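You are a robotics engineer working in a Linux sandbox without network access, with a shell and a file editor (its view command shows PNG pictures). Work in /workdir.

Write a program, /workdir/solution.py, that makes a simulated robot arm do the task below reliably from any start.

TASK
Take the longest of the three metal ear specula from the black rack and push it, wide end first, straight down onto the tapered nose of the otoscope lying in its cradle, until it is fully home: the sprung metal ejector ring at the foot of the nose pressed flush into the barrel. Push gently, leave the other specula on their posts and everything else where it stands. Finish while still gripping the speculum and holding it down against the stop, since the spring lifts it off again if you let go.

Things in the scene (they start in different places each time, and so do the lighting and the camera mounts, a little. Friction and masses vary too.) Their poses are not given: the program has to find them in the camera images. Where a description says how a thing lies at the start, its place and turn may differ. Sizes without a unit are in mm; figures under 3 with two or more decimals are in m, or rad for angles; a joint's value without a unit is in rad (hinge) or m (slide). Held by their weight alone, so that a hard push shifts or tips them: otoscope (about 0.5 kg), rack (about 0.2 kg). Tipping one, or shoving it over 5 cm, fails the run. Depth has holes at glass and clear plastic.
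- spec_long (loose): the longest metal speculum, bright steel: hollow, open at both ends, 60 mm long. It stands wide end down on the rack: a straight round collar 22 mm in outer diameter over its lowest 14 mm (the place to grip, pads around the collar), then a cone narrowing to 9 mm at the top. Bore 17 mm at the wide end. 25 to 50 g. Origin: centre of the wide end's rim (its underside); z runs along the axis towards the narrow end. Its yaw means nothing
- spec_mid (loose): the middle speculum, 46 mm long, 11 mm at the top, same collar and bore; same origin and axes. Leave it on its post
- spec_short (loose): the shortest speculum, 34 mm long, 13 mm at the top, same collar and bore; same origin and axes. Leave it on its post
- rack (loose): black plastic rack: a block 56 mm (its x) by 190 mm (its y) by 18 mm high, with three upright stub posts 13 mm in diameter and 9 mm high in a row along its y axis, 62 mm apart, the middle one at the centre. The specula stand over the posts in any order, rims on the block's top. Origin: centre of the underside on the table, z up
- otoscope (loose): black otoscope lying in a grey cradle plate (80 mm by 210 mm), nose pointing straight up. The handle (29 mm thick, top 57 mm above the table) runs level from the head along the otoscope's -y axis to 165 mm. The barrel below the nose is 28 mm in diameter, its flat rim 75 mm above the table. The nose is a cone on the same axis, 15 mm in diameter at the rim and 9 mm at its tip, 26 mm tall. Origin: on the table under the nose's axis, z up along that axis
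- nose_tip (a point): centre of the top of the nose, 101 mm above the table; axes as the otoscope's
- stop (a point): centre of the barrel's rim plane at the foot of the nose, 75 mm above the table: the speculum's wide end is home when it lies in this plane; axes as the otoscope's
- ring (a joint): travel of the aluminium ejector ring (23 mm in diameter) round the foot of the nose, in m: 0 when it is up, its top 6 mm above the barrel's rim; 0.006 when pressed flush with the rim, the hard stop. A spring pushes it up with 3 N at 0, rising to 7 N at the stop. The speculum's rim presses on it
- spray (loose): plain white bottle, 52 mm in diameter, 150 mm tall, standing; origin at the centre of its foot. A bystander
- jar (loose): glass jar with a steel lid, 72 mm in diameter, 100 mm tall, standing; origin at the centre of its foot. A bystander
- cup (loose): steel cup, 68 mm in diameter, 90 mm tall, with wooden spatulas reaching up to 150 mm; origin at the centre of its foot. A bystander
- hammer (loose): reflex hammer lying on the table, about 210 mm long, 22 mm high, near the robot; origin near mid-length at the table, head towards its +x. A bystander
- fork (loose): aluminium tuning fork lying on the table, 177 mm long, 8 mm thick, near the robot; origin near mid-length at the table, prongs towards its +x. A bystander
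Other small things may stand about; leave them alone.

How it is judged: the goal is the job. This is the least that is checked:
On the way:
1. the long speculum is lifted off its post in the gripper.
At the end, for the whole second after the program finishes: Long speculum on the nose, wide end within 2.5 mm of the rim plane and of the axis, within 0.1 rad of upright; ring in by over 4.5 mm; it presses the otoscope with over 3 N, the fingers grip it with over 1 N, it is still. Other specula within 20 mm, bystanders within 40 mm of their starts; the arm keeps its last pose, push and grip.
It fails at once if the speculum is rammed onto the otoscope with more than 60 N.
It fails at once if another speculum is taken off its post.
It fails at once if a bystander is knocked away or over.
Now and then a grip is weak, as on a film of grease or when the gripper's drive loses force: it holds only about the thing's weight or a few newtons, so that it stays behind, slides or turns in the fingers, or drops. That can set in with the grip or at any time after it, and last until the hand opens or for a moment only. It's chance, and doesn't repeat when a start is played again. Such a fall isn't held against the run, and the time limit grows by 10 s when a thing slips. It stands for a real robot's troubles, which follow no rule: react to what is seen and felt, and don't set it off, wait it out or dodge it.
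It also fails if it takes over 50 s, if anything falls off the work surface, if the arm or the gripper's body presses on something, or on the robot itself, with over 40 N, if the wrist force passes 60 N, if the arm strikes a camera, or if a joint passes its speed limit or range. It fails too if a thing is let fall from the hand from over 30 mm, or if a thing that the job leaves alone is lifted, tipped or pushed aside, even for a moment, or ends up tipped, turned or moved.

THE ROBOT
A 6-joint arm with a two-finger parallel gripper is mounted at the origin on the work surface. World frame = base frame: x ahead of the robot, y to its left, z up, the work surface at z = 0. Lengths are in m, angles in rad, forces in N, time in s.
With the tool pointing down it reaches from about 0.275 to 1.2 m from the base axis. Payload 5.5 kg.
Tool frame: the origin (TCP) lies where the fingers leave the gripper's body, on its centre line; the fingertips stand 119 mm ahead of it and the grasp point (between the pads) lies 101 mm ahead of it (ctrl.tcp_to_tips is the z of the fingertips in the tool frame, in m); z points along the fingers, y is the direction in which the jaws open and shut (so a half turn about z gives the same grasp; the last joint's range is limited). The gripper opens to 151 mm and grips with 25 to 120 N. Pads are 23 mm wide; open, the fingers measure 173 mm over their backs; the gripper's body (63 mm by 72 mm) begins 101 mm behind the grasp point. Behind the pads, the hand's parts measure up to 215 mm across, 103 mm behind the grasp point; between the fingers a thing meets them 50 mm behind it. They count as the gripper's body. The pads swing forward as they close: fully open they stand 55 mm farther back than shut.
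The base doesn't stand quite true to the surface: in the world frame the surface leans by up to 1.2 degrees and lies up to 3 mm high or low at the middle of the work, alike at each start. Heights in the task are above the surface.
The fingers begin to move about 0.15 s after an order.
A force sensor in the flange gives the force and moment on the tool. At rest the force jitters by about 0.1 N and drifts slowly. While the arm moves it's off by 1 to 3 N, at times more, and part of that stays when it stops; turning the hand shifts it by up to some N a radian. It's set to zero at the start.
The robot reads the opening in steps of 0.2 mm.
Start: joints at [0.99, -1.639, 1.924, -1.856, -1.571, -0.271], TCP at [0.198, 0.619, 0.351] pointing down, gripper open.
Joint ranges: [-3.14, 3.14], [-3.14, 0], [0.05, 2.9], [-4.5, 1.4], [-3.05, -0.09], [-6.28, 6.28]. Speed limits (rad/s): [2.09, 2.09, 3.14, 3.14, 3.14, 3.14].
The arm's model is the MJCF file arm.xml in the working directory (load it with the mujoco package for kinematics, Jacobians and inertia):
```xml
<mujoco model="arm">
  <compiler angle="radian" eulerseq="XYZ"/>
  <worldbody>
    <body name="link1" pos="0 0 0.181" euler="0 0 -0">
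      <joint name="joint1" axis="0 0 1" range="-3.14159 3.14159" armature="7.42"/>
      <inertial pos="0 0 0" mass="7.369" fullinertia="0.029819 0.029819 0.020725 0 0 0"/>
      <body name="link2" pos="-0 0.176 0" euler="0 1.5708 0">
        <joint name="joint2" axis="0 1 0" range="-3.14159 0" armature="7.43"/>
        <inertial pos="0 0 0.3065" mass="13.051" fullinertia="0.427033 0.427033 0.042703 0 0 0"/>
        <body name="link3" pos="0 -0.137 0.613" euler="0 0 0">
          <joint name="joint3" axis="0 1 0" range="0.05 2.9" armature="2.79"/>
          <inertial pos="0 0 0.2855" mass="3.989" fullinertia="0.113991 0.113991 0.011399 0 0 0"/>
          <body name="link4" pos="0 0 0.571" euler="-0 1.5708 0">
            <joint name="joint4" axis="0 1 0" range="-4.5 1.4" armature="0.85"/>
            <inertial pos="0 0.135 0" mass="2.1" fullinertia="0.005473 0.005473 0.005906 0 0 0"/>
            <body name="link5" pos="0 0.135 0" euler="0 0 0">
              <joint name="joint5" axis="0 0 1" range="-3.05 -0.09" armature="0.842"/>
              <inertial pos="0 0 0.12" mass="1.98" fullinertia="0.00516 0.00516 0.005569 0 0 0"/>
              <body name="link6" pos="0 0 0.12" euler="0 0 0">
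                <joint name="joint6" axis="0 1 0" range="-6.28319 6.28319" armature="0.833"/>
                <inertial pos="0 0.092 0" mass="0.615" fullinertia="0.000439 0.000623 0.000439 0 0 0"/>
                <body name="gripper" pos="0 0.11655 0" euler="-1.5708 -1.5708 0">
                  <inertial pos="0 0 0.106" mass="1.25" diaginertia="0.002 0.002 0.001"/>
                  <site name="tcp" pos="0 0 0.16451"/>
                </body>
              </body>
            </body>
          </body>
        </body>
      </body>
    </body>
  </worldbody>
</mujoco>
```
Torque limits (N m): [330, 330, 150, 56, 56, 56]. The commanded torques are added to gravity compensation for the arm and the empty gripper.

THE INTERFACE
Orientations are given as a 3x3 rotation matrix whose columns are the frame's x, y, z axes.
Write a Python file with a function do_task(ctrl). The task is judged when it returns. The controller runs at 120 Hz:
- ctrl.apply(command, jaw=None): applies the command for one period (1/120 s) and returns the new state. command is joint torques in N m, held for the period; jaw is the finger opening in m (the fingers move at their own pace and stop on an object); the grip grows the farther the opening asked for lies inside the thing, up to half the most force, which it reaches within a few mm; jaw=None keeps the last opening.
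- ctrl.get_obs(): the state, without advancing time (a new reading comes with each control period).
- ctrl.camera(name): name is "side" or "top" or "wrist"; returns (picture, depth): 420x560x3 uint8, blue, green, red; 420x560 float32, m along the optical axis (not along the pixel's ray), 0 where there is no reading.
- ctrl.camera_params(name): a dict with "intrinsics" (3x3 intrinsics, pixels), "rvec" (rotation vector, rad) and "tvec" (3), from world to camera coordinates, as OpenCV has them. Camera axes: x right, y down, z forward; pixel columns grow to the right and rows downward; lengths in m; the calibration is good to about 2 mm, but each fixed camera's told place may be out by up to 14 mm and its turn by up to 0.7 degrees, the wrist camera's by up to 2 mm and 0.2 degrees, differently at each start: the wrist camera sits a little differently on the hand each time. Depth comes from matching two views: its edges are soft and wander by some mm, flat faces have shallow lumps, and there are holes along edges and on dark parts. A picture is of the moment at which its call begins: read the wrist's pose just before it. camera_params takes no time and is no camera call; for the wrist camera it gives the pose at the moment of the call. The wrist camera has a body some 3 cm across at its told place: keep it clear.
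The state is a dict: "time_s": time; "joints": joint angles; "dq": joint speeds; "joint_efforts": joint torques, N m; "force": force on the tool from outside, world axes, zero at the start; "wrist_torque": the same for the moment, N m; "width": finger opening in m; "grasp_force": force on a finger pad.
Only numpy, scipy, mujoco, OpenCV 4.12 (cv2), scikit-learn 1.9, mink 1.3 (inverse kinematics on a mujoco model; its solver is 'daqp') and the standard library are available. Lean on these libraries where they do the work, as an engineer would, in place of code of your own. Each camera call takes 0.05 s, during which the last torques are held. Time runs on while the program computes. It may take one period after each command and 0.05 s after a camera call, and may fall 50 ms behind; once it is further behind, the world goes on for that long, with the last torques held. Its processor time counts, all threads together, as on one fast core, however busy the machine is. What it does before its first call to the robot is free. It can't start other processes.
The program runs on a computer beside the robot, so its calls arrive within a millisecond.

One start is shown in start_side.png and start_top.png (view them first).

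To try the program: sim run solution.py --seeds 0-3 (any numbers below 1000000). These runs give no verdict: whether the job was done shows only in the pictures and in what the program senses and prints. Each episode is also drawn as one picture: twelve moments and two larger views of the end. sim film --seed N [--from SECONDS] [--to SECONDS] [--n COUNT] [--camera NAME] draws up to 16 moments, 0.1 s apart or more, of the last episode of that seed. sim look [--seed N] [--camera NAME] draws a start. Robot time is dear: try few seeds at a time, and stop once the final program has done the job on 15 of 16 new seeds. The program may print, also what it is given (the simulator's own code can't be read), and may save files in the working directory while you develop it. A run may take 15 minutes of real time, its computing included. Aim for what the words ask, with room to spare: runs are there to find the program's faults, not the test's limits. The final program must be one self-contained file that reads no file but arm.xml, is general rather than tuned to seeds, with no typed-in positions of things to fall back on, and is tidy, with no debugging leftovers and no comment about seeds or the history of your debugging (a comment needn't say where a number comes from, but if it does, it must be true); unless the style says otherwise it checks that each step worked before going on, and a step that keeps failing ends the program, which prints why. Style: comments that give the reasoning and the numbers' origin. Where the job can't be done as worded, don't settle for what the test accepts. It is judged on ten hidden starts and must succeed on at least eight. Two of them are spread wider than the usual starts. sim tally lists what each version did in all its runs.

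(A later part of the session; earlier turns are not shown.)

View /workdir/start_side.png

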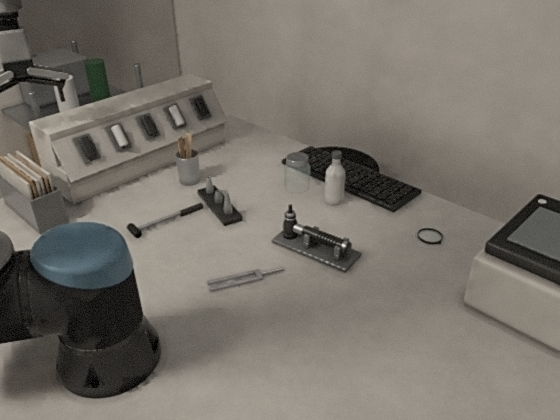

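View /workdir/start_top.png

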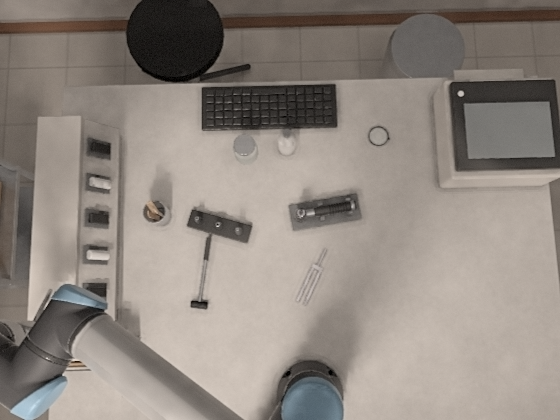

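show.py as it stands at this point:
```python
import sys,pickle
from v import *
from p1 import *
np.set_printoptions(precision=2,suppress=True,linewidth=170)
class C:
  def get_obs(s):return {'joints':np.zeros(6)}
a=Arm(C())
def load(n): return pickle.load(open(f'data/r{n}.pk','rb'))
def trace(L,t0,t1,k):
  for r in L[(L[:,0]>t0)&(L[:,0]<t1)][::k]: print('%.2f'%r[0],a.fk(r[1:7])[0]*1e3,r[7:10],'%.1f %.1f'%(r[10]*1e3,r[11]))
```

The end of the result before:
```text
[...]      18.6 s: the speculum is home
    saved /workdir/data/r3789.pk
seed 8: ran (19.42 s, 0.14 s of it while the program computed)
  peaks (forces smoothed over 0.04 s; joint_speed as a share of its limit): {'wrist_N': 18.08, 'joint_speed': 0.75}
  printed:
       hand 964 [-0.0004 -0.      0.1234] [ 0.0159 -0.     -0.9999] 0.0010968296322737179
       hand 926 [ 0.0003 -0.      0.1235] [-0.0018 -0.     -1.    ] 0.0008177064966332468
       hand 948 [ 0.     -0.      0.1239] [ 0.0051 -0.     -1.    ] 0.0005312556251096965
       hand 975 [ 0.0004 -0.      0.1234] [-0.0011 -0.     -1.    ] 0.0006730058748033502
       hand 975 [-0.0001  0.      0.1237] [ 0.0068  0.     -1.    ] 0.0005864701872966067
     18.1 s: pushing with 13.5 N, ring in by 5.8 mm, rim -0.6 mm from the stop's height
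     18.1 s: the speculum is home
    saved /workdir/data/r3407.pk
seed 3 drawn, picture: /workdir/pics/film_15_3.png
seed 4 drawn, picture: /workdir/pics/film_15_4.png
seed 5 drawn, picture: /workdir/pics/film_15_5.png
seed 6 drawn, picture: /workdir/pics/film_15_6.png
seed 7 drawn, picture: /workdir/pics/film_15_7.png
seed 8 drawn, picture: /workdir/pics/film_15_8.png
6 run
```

```bash
cd /workdir; python -c "
from show import *
L,S=load('2009');i=np.argmax(L[:,9]);trace(L,L[i,0]-.1,L[i,0]+.1,2);print();trace(L,10.9,13,8)
"
cat > inj.py <<'E'

# fault injection: MODE chosen per episode from a hash of the camera pose
_apply=_Rec.apply
_S={}
def _wrap(name):
    f=getattr(Job,name)
    def g(self,*a,**k):
        _S.setdefault(name,self.arm.obs['time_s']); print('  >',name,round(self.arm.obs['time_s'],2)); return f(self,*a,**k)
    setattr(Job,name,g)
for _n in ('grip','lift','carry','meet_ring','push_home','search'): _wrap(_n)
def _ap(s,t,jaw=None):
    if 'mode' not in _S and s.shots:
        _S['mode']=MODES[int(abs(s.shots[0][1]['tvec'][0])*1e7)%len(MODES)]; print('MODE',_S['mode'])
    if 'mode' in _S:
        ph,dt,dur,w=_S['mode']; now=s.c.get_obs()['time_s']
        if ph in _S and dt<=now-_S[ph]<dt+dur and not _S.get('over'):
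            if jaw>0.03: _S['over']=True
            else: jaw=w
    return _apply(s,t,jaw)
_Rec.apply=_ap
E
mk(){ (cat solution.py rec.py; echo "MODES=$1"; cat inj.py) > dev.py; }; mk "[('carry',1.3,0.3,0.026)]"; sim run dev.py --seeds 10-12
```

```text
12.45 [623.03  60.14 138.59] [-0.88 -3.98 -0.46] 32.2 0.0
12.47 [623.03  60.13 138.59] [-1.   -4.01 -0.57] 29.7 0.0
12.48 [623.03  60.14 138.59] [-0.99 -3.5  -0.85] 27.1 0.0
12.50 [623.04  60.14 138.59] [-0.91 -3.72 -0.38] 24.4 0.0
12.52 [623.03  60.14 138.59] [-0.81 -3.77 -0.93] 21.7 0.0
12.53 [623.11  60.12 138.69] [-6.37 -2.82 17.94] 19.4 24.0
12.55 [623.36  60.08 139.06] [-5.43 -3.11 17.96] 17.4 49.4
12.57 [623.56  60.05 139.42] [ 1.36 -4.15  1.54] 16.4 61.1
12.58 [623.53  60.06 139.59] [-0.11 -3.74 -0.66] 16.4 61.1
12.60 [623.4   60.09 139.63] [-0.44 -3.52 -0.09] 16.4 61.1
12.62 [623.21  60.13 139.58] [-0.46 -3.65 -1.01] 16.4 61.1
12.63 [623.02  60.17 139.5 ] [-0.68 -3.5  -0.98] 16.4 61.1

10.91 [623.06  60.1  138.57] [-0.64 -3.67 -0.55] 36.0 0.0
10.97 [623.06  60.1  138.59] [-0.75 -3.72 -0.63] 36.0 0.0
11.04 [623.05  60.12 138.58] [-1.   -3.52 -0.64] 28.3 0.0
11.11 [623.29  60.07 138.92] [-5.93 -2.85 19.36] 18.5 40.8
11.18 [623.29  60.08 139.61] [-0.8  -3.52 -0.99] 16.7 61.1
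11.24 [622.85  60.17 139.44] [-0.4  -3.86  1.27] 16.7 61.4
11.31 [622.93  60.15 139.48] [-0.92 -3.63  1.24] 16.4 61.6
11.38 [622.85  60.16 139.38] [-0.84 -3.53 -0.87] 19.9 16.0
11.44 [622.71  60.19 139.1 ] [-0.94 -3.77 -0.59] 20.8 4.2
11.51 [622.75  60.16 138.94] [-1.22 -3.66 -0.63] 21.0 3.0
11.57 [622.83  60.14 138.87] [-1.34 -3.62 -0.36] 21.0 2.9
11.64 [622.87  60.12 138.8 ] [-1.14 -3.58 -0.39] 21.0 2.9
11.71 [622.89  60.11 138.75] [-1.23 -3.16 -0.06] 21.0 2.9
11.78 [622.91  60.11 138.7 ] [-0.92 -3.64 -0.53] 26.0 0.0
11.84 [622.94  60.11 138.66] [-1.01 -3.37 -0.9 ] 35.4 0.0
11.91 [622.99  60.1  138.66] [-0.83 -3.74 -0.84] 36.0 0.0
11.97 [622.99  60.11 138.63] [-1.06 -3.71 -0.92] 36.0 0.0
12.04 [622.99  60.12 138.6 ] [-1.18 -3.62 -0.81] 36.0 0.0
12.11 [623.01  60.11 138.59] [-0.95 -3.58 -0.28] 36.0 0.0
12.18 [623.02  60.11 138.6 ] [-0.72 -3.47 -0.21] 36.0 0.0
12.24 [623.04  60.11 138.61] [-0.83 -3.72 -0.38] 36.0 0.0
12.31 [623.03  60.12 138.6 ] [-0.62 -3.65 -0.51] 36.0 0.0
12.38 [623.01  60.14 138.58] [-1.31 -3.69 -0.69] 36.0 0.0
12.44 [623.03  60.13 138.59] [-0.85 -3.78 -0.57] 33.5 0.0
12.51 [623.03  60.14 138.59] [-1.43 -3.42 -0.85] 23.0 0.0
12.57 [623.56  60.05 139.52] [-0.04 -3.58 -0.02] 16.4 61.1
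12.64 [622.93  60.19 139.45] [-0.39 -4.04 -1.07] 16.4 61.1
12.71 [622.8   60.21 139.39] [-1.03 -3.68  0.91] 16.4 61.4
12.78 [622.81  60.2  139.4 ] [-0.89 -3.77  1.01] 16.4 61.4
12.94 [622.79  60.2  139.4 ] [-0.89 -3.49  0.25] 16.4 61.4
seed 10: ran (17.87 s, 0.28 s of it while the program computed)
  peaks (forces smoothed over 0.04 s; joint_speed as a share of its limit): {'wrist_N': 11.74, 'joint_speed': 0.74}
  printed:
    MODE ('carry', 1.3, 0.3, 0.026)
      > grip 7.78
       hand 938 [0.0004 0.     0.1244] [-0.0004  0.     -1.    ] 0.0008138082347539128
      > lift 11.47
       hand 994 [ 0.0005 -0.      0.1245] [-0.0099  0.     -1.    ] 0.0011926873667448424
      > carry 12.06
       hand 918 [0.0003 0.     0.1242] [-0.0015 -0.     -1.    ] 0.0008356628012715484
     13.9 s: the grip has changed
     14.0 s: the speculum has left the fingers
     15.0 s: looking for the speculum to grip it afresh
      > search 14.97
       spot 754 (array([0.3932, 0.0079, 0.009 ]), array([-0.9628, -0.2202, -0.1569]), np.float64(0.0005399458380066206))
       spot 956 (array([0.3937, 0.0077, 0.0098]), array([-0.9572, -0.2284, -0.1779]), np.float64(0.0006189013704059985))
       spot 258 (array([ 0.0811, -0.0268,  0.0214]), array([ 0.1894,  0.9675, -0.1675]), np.float64(0.0007286706012588904))
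       spot 153 (array([-0.0018,  0.0901,  0.0015]), array([ 0.5482, -0.2701,  0.7915]), np.float64(0.001599980195362986))
      > grip 16.57
     16.6 s: giving up: there is no room for the hand
    saved /workdir/data/r1301.pk
seed 11: ran (30.36 s, 0.72 s of it while the program computed)
  peaks (forces smoothed over 0.04 s; joint_speed as a share of its limit): {'wrist_N': 12.36, 'joint_speed': 0.74}
  printed:
    MODE ('carry', 1.3, 0.3, 0.026)
      > grip 8.4
     12.0 s: the grip is weak; gripping again
       hand 956 [-0.0008  0.      0.1239] [ 0.0173 -0.     -0.9999] 0.0011377045671731043
      > lift 13.32
       hand 937 [-0.0009  0.      0.1241] [ 0.0205 -0.     -0.9998] 0.0008344044745648515
      > carry 13.9
       hand 922 [-0.0012 -0.      0.1244] [ 0.0269  0.     -0.9996] 0.0006618972186951551
       hand 599 [-0.006   0.      0.1266] [ 0.2265 -0.     -0.974 ] 0.003129324079817472
     15.9 s: the speculum has left the fingers
     16.9 s: looking for the speculum to grip it afresh
      > search 16.95
       spot 769 (array([0.4897, 0.2534, 0.0106]), array([ 0.8848, -0.4515, -0.1156]), np.float64(0.0005737930722625053))
       spot 822 (array([0.4899, 0.2534, 0.0108]), array([ 0.8952, -0.4293, -0.1194]), np.float64(0.000628352600894722))
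      > grip 18.29
       hand 1375 [-0.0047  0.      0.1201] [ 0.8513  0.     -0.5247] 0.0006773263603072766
      > lift 22.79
       hand 1372 [-0.0045 -0.      0.12  ] [ 0.859 -0.    -0.512] 0.0006012830901226424
     23.0 s: the grip has changed
     24.7 s: looking for the speculum to grip it afresh
      > search 24.67
       spot 1197 (array([0.5191, 0.5533, 0.0201]), array([-0.2371, -0.0581,  0.9697]), np.float64(0.004385622352341075))
       spot 761 (array([0.4895, 0.2532, 0.0114]), array([ 0.8863, -0.4436, -0.1327]), np.float64(0.000556363644134638))
       spot 1221 (array([0.5179, 0.5519, 0.0213]), array([-0.1825, -0.0367,  0.9825]), np.float64(0.004566183309786055))
       spot 819 (array([0.4907, 0.2515, 0.0113]), array([ 0.8948, -0.4214, -0.1471]), np.float64(0.0006284100799512421))
       spot 102 (array([ 0.4317,  0.3421, -0.0325]), array([ 0.0431, -0.1155,  0.9924]), np.float64(0.0005749819272759567))
       spot 103 (array([ 0.4373,  0.3414, -0.0326]), array([-0.0549, -0.0798,  0.9953]), np.float64(0.00042240361814327914))
       spot 121 (array([ 0.4452,  0.3431, -0.0318]), array([-0.2038, -0.1084,  0.973 ]), np.float64(0.0004979181526789928))
       spot 131 (array([ 0.4347,  0.3366, -0.033 ]), array([-0.0128,  0.0032,  0.9999]), np.float64(0.0005863883158581774))
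       spot 110 (array([ 0.4308,  0.335 , -0.0332]), array([0.0566, 0.0334, 0.9978]), np.float64(0.00047571911716675854))
      > grip 29.06
     29.1 s: giving up: there is no room for the hand
    saved /workdir/data/r2745.pk
seed 12: ran (24.98 s, 0.91 s of it while the program computed)
  peaks (forces smoothed over 0.04 s; joint_speed as a share of its limit): {'wrist_N': 12.08, 'joint_speed': 0.75}
  printed:
    MODE ('carry', 1.3, 0.3, 0.026)
      > grip 8.01
       hand 949 [-0.0009  0.      0.1227] [ 0.0309  0.     -0.9995] 0.001082350561056144
      > lift 11.88
       hand 958 [-0.0007 -0.      0.1228] [ 0.0225 -0.     -0.9997] 0.0007111214593183028
      > carry 12.47
       hand 935 [-0.0003  0.      0.1235] [ 0.0134  0.     -0.9999] 0.000529371403565429
     14.3 s: the grip has changed
     14.4 s: the speculum has left the fingers
     15.4 s: looking for the speculum to grip it afresh
      > search 15.44
       spot 625 (array([0.6508, 0.0203, 0.0108]), array([ 0.246 , -0.9595, -0.1371]), np.float64(0.0005614158468482122))
       spot 113 (array([ 0.6135, -0.4223, -0.0224]), array([-0.1656,  0.1614,  0.9729]), np.float64(0.000713406291109139))
       spot 113 (array([ 0.5009,  0.1531, -0.0145]), array([0.7232, 0.1615, 0.6715]), np.float64(0.0005393497180849209))
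       spot 101 (array([0.6846, 0.1165, 0.0074]), array([-0.017 , -0.2848,  0.9584]), np.float64(0.0044990377061405575))
       spot 867 (array([0.6491, 0.0252, 0.0114]), array([ 0.2588, -0.958 , -0.1235]), np.float64(0.000831586241935463))
       spot 155 (array([0.3375, 0.3642, 0.0045]), array([ 0.1308, -0.0733,  0.9887]), np.float64(0.0011469478764950167))
       spot 155 (array([ 0.545 ,  0.1475, -0.031 ]), array([-0.0822,  0.2659,  0.9605]), np.float64(0.00066442652853994))
       spot 782 (array([0.6488, 0.0254, 0.0116]), array([ 0.2812, -0.9501, -0.1351]), np.float64(0.0009043225512724555))
       spot 102 (array([ 0.5408,  0.1635, -0.0337]), array([-0.0112, -0.0204,  0.9997]), np.float64(0.00041077697752922874))
       spot 802 (array([0.6511, 0.0187, 0.0105]), array([ 0.2806, -0.9457, -0.1638]), np.float64(0.0006387656795196708))
       spot 175 (array([0.3383, 0.367 , 0.005 ]), array([ 0.1169, -0.1384,  0.9835]), np.float64(0.0014413317126262268))
       spot 105 (array([ 0.547 ,  0.1634, -0.0336]), array([-0.1089, -0.0195,  0.9939]), np.float64(0.00038121336073543353))
       spot 779 (array([0.6503, 0.0184, 0.0104]), array([ 0.2842, -0.9458, -0.157 ]), np.float64(0.0006179282117575664))
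       spot 106 (array([0.3286, 0.3629, 0.0613]), array([ 0.8669,  0.2608, -0.4249]), np.float64(0.0019089811142412913))
       spot 103 (array([ 0.559 ,  0.1682, -0.0308]), array([-0.327 , -0.0877,  0.9409]), np.float64(0.0003468524875323621))
       spot 825 (array([0.6514, 0.0184, 0.0107]), array([ 0.2322, -0.9599, -0.1569]), np.float64(0.0006213373029435608))
       spot 145 (array([0.3409, 0.3651, 0.0039]), array([ 0.0557, -0.1022,  0.9932]), np.float64(0.001071772508514141))
       spot 117 (array([ 0.5392,  0.1626, -0.034 ]), array([0.0283, 0.0051, 0.9996]), np.float64(0.0004706495825112909))
       spot 803 (array([0.6507, 0.0189, 0.0107]), array([ 0.2852, -0.9444, -0.1638]), np.float64(0.0006689516052831766))
       spot 145 (array([0.3504, 0.3733, 0.0554]), array([-0.7842, -0.6199,  0.0276]), np.float64(0.001959916701788002))
       spot 112 (array([ 0.5332,  0.1561, -0.0329]), array([0.1278, 0.1238, 0.984 ]), np.float64(0.0003983287166216285))
       spot 769 (array([0.6512, 0.0191, 0.0105]), array([ 0.2764, -0.9483, -0.1559]), np.float64(0.0006240528925993612))
       spot 107 (array([0.3352, 0.3647, 0.0036]), array([ 0.1808, -0.0857,  0.9798]), np.float64(0.0010146659892911725))
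       spot 796 (array([0.6502, 0.021 , 0.011 ]), array([ 0.2846, -0.9465, -0.1522]), np.float64(0.0005874134684043111))
       spot 111 (array([ 0.5389,  0.1655, -0.0332]), array([ 0.0232, -0.0541,  0.9983]), np.float64(0.0004911543680702637))
       spot 779 (array([0.6484, 0.0267, 0.011 ]), array([ 0.2788, -0.9552, -0.0997]), np.float64(0.0009144178521713375))
       spot 224 (array([0.3421, 0.3657, 0.0633]), array([-0.0758, -0.0837, -0.9936]), np.float64(0.0005822825781550441))
       spot 119 (array([ 0.5396,  0.1613, -0.0341]), array([0.0188, 0.0346, 0.9992]), np.float64(0.0005042007632599818))
      > grip 23.68
     23.7 s: giving up: there is no room for the hand
    saved /workdir/data/r0370.pk
seed 10 drawn, picture: /workdir/pics/film_18_10.png
seed 11 drawn, picture: /workdir/pics/film_18_11.png
seed 12 drawn, picture: /workdir/pics/film_18_12.png
3 run
```

```bash
cd /workdir; python -c "
from show import *
I=[]
for n,ii in [('1301',[-2,-1]),('2745',[10,12,13,-1]),('0370',[-12,-6,-1])]:
  L,S=load(n);print(len(S));I+=[S[i][2] for i in ii]
cv2.imwrite('m.png',np.vstack([np.hstack(I[i:i+3]) for i in (0,3,6)]))
L,S=load('2745');trace(L,22.0,23.3,5)
"
```

View /workdir/m.png

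```text
12
20
20
22.01 [561.   218.94 100.92] [1.49 1.98 1.01] 36.0 0.0
22.05 [561.02 218.93 100.92] [1.57 2.   0.43] 36.0 0.0
22.09 [561.05 218.92 100.96] [1.62 1.83 0.91] 36.0 0.0
22.13 [561.02 218.92 100.96] [1.34 1.89 1.01] 36.0 0.0
22.18 [560.99 218.93 100.93] [1.55 1.77 0.89] 36.0 0.0
22.22 [560.99 218.93 100.91] [1.61 1.66 0.74] 36.0 0.0
22.26 [561.   218.92 100.9 ] [2.01 1.57 0.91] 36.0 0.0
22.30 [561.   218.93 100.9 ] [1.24 1.93 0.71] 36.0 0.0
22.34 [561.   218.94 100.89] [1.71 1.72 1.  ] 35.4 0.0
22.38 [561.01 218.94 100.89] [1.72 1.89 0.65] 29.7 0.0
22.43 [561.   218.93 100.89] [1.95 1.65 0.59] 23.0 0.0
22.47 [561.06 218.95 101.1 ] [ 3.2  -0.21 16.07] 17.3 46.3
22.51 [561.27 218.91 101.73] [2.08 1.89 1.07] 15.8 61.4
22.55 [561.24 218.79 101.85] [1.92 1.59 0.62] 15.8 61.4
22.59 [561.16 218.71 101.69] [1.88 1.73 0.43] 15.8 61.4
22.63 [561.09 218.69 101.46] [1.6  1.68 3.79] 15.8 61.8
22.68 [561.08 218.72 101.45] [2.02 1.42 2.78] 15.8 61.6
22.72 [561.1  218.72 101.46] [1.91 1.77 2.16] 15.8 61.6
22.81 [561.04 218.67 101.06] [ 1.91  1.9  -0.01] 20.8 3.6
22.85 [561.03 218.67 101.1 ] [2.39 1.74 0.79] 21.0 3.5
22.89 [561.03 218.68 101.15] [1.85 1.67 0.37] 21.0 2.9
22.93 [561.06 218.66 101.19] [2.12 1.43 0.51] 21.0 2.9
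22.98 [561.06 218.68 101.21] [1.95 1.84 0.49] 21.0 2.9
23.07 [561.08 218.67 101.24] [1.78 1.55 0.61] 21.0 2.9
23.11 [561.07 218.65 101.21] [1.93 2.01 0.19] 21.0 2.8
23.15 [561.06 218.68 101.19] [1.94 1.59 0.58] 21.0 2.8
23.19 [561.05 218.67 101.18] [2.25 1.26 0.38] 21.0 2.8
23.23 [561.06 218.67 101.19] [2.27 1.21 0.15] 21.0 2.8
23.27 [561.07 218.68 101.24] [ 3.82 -0.58 18.8 ] 16.9 49.2
```

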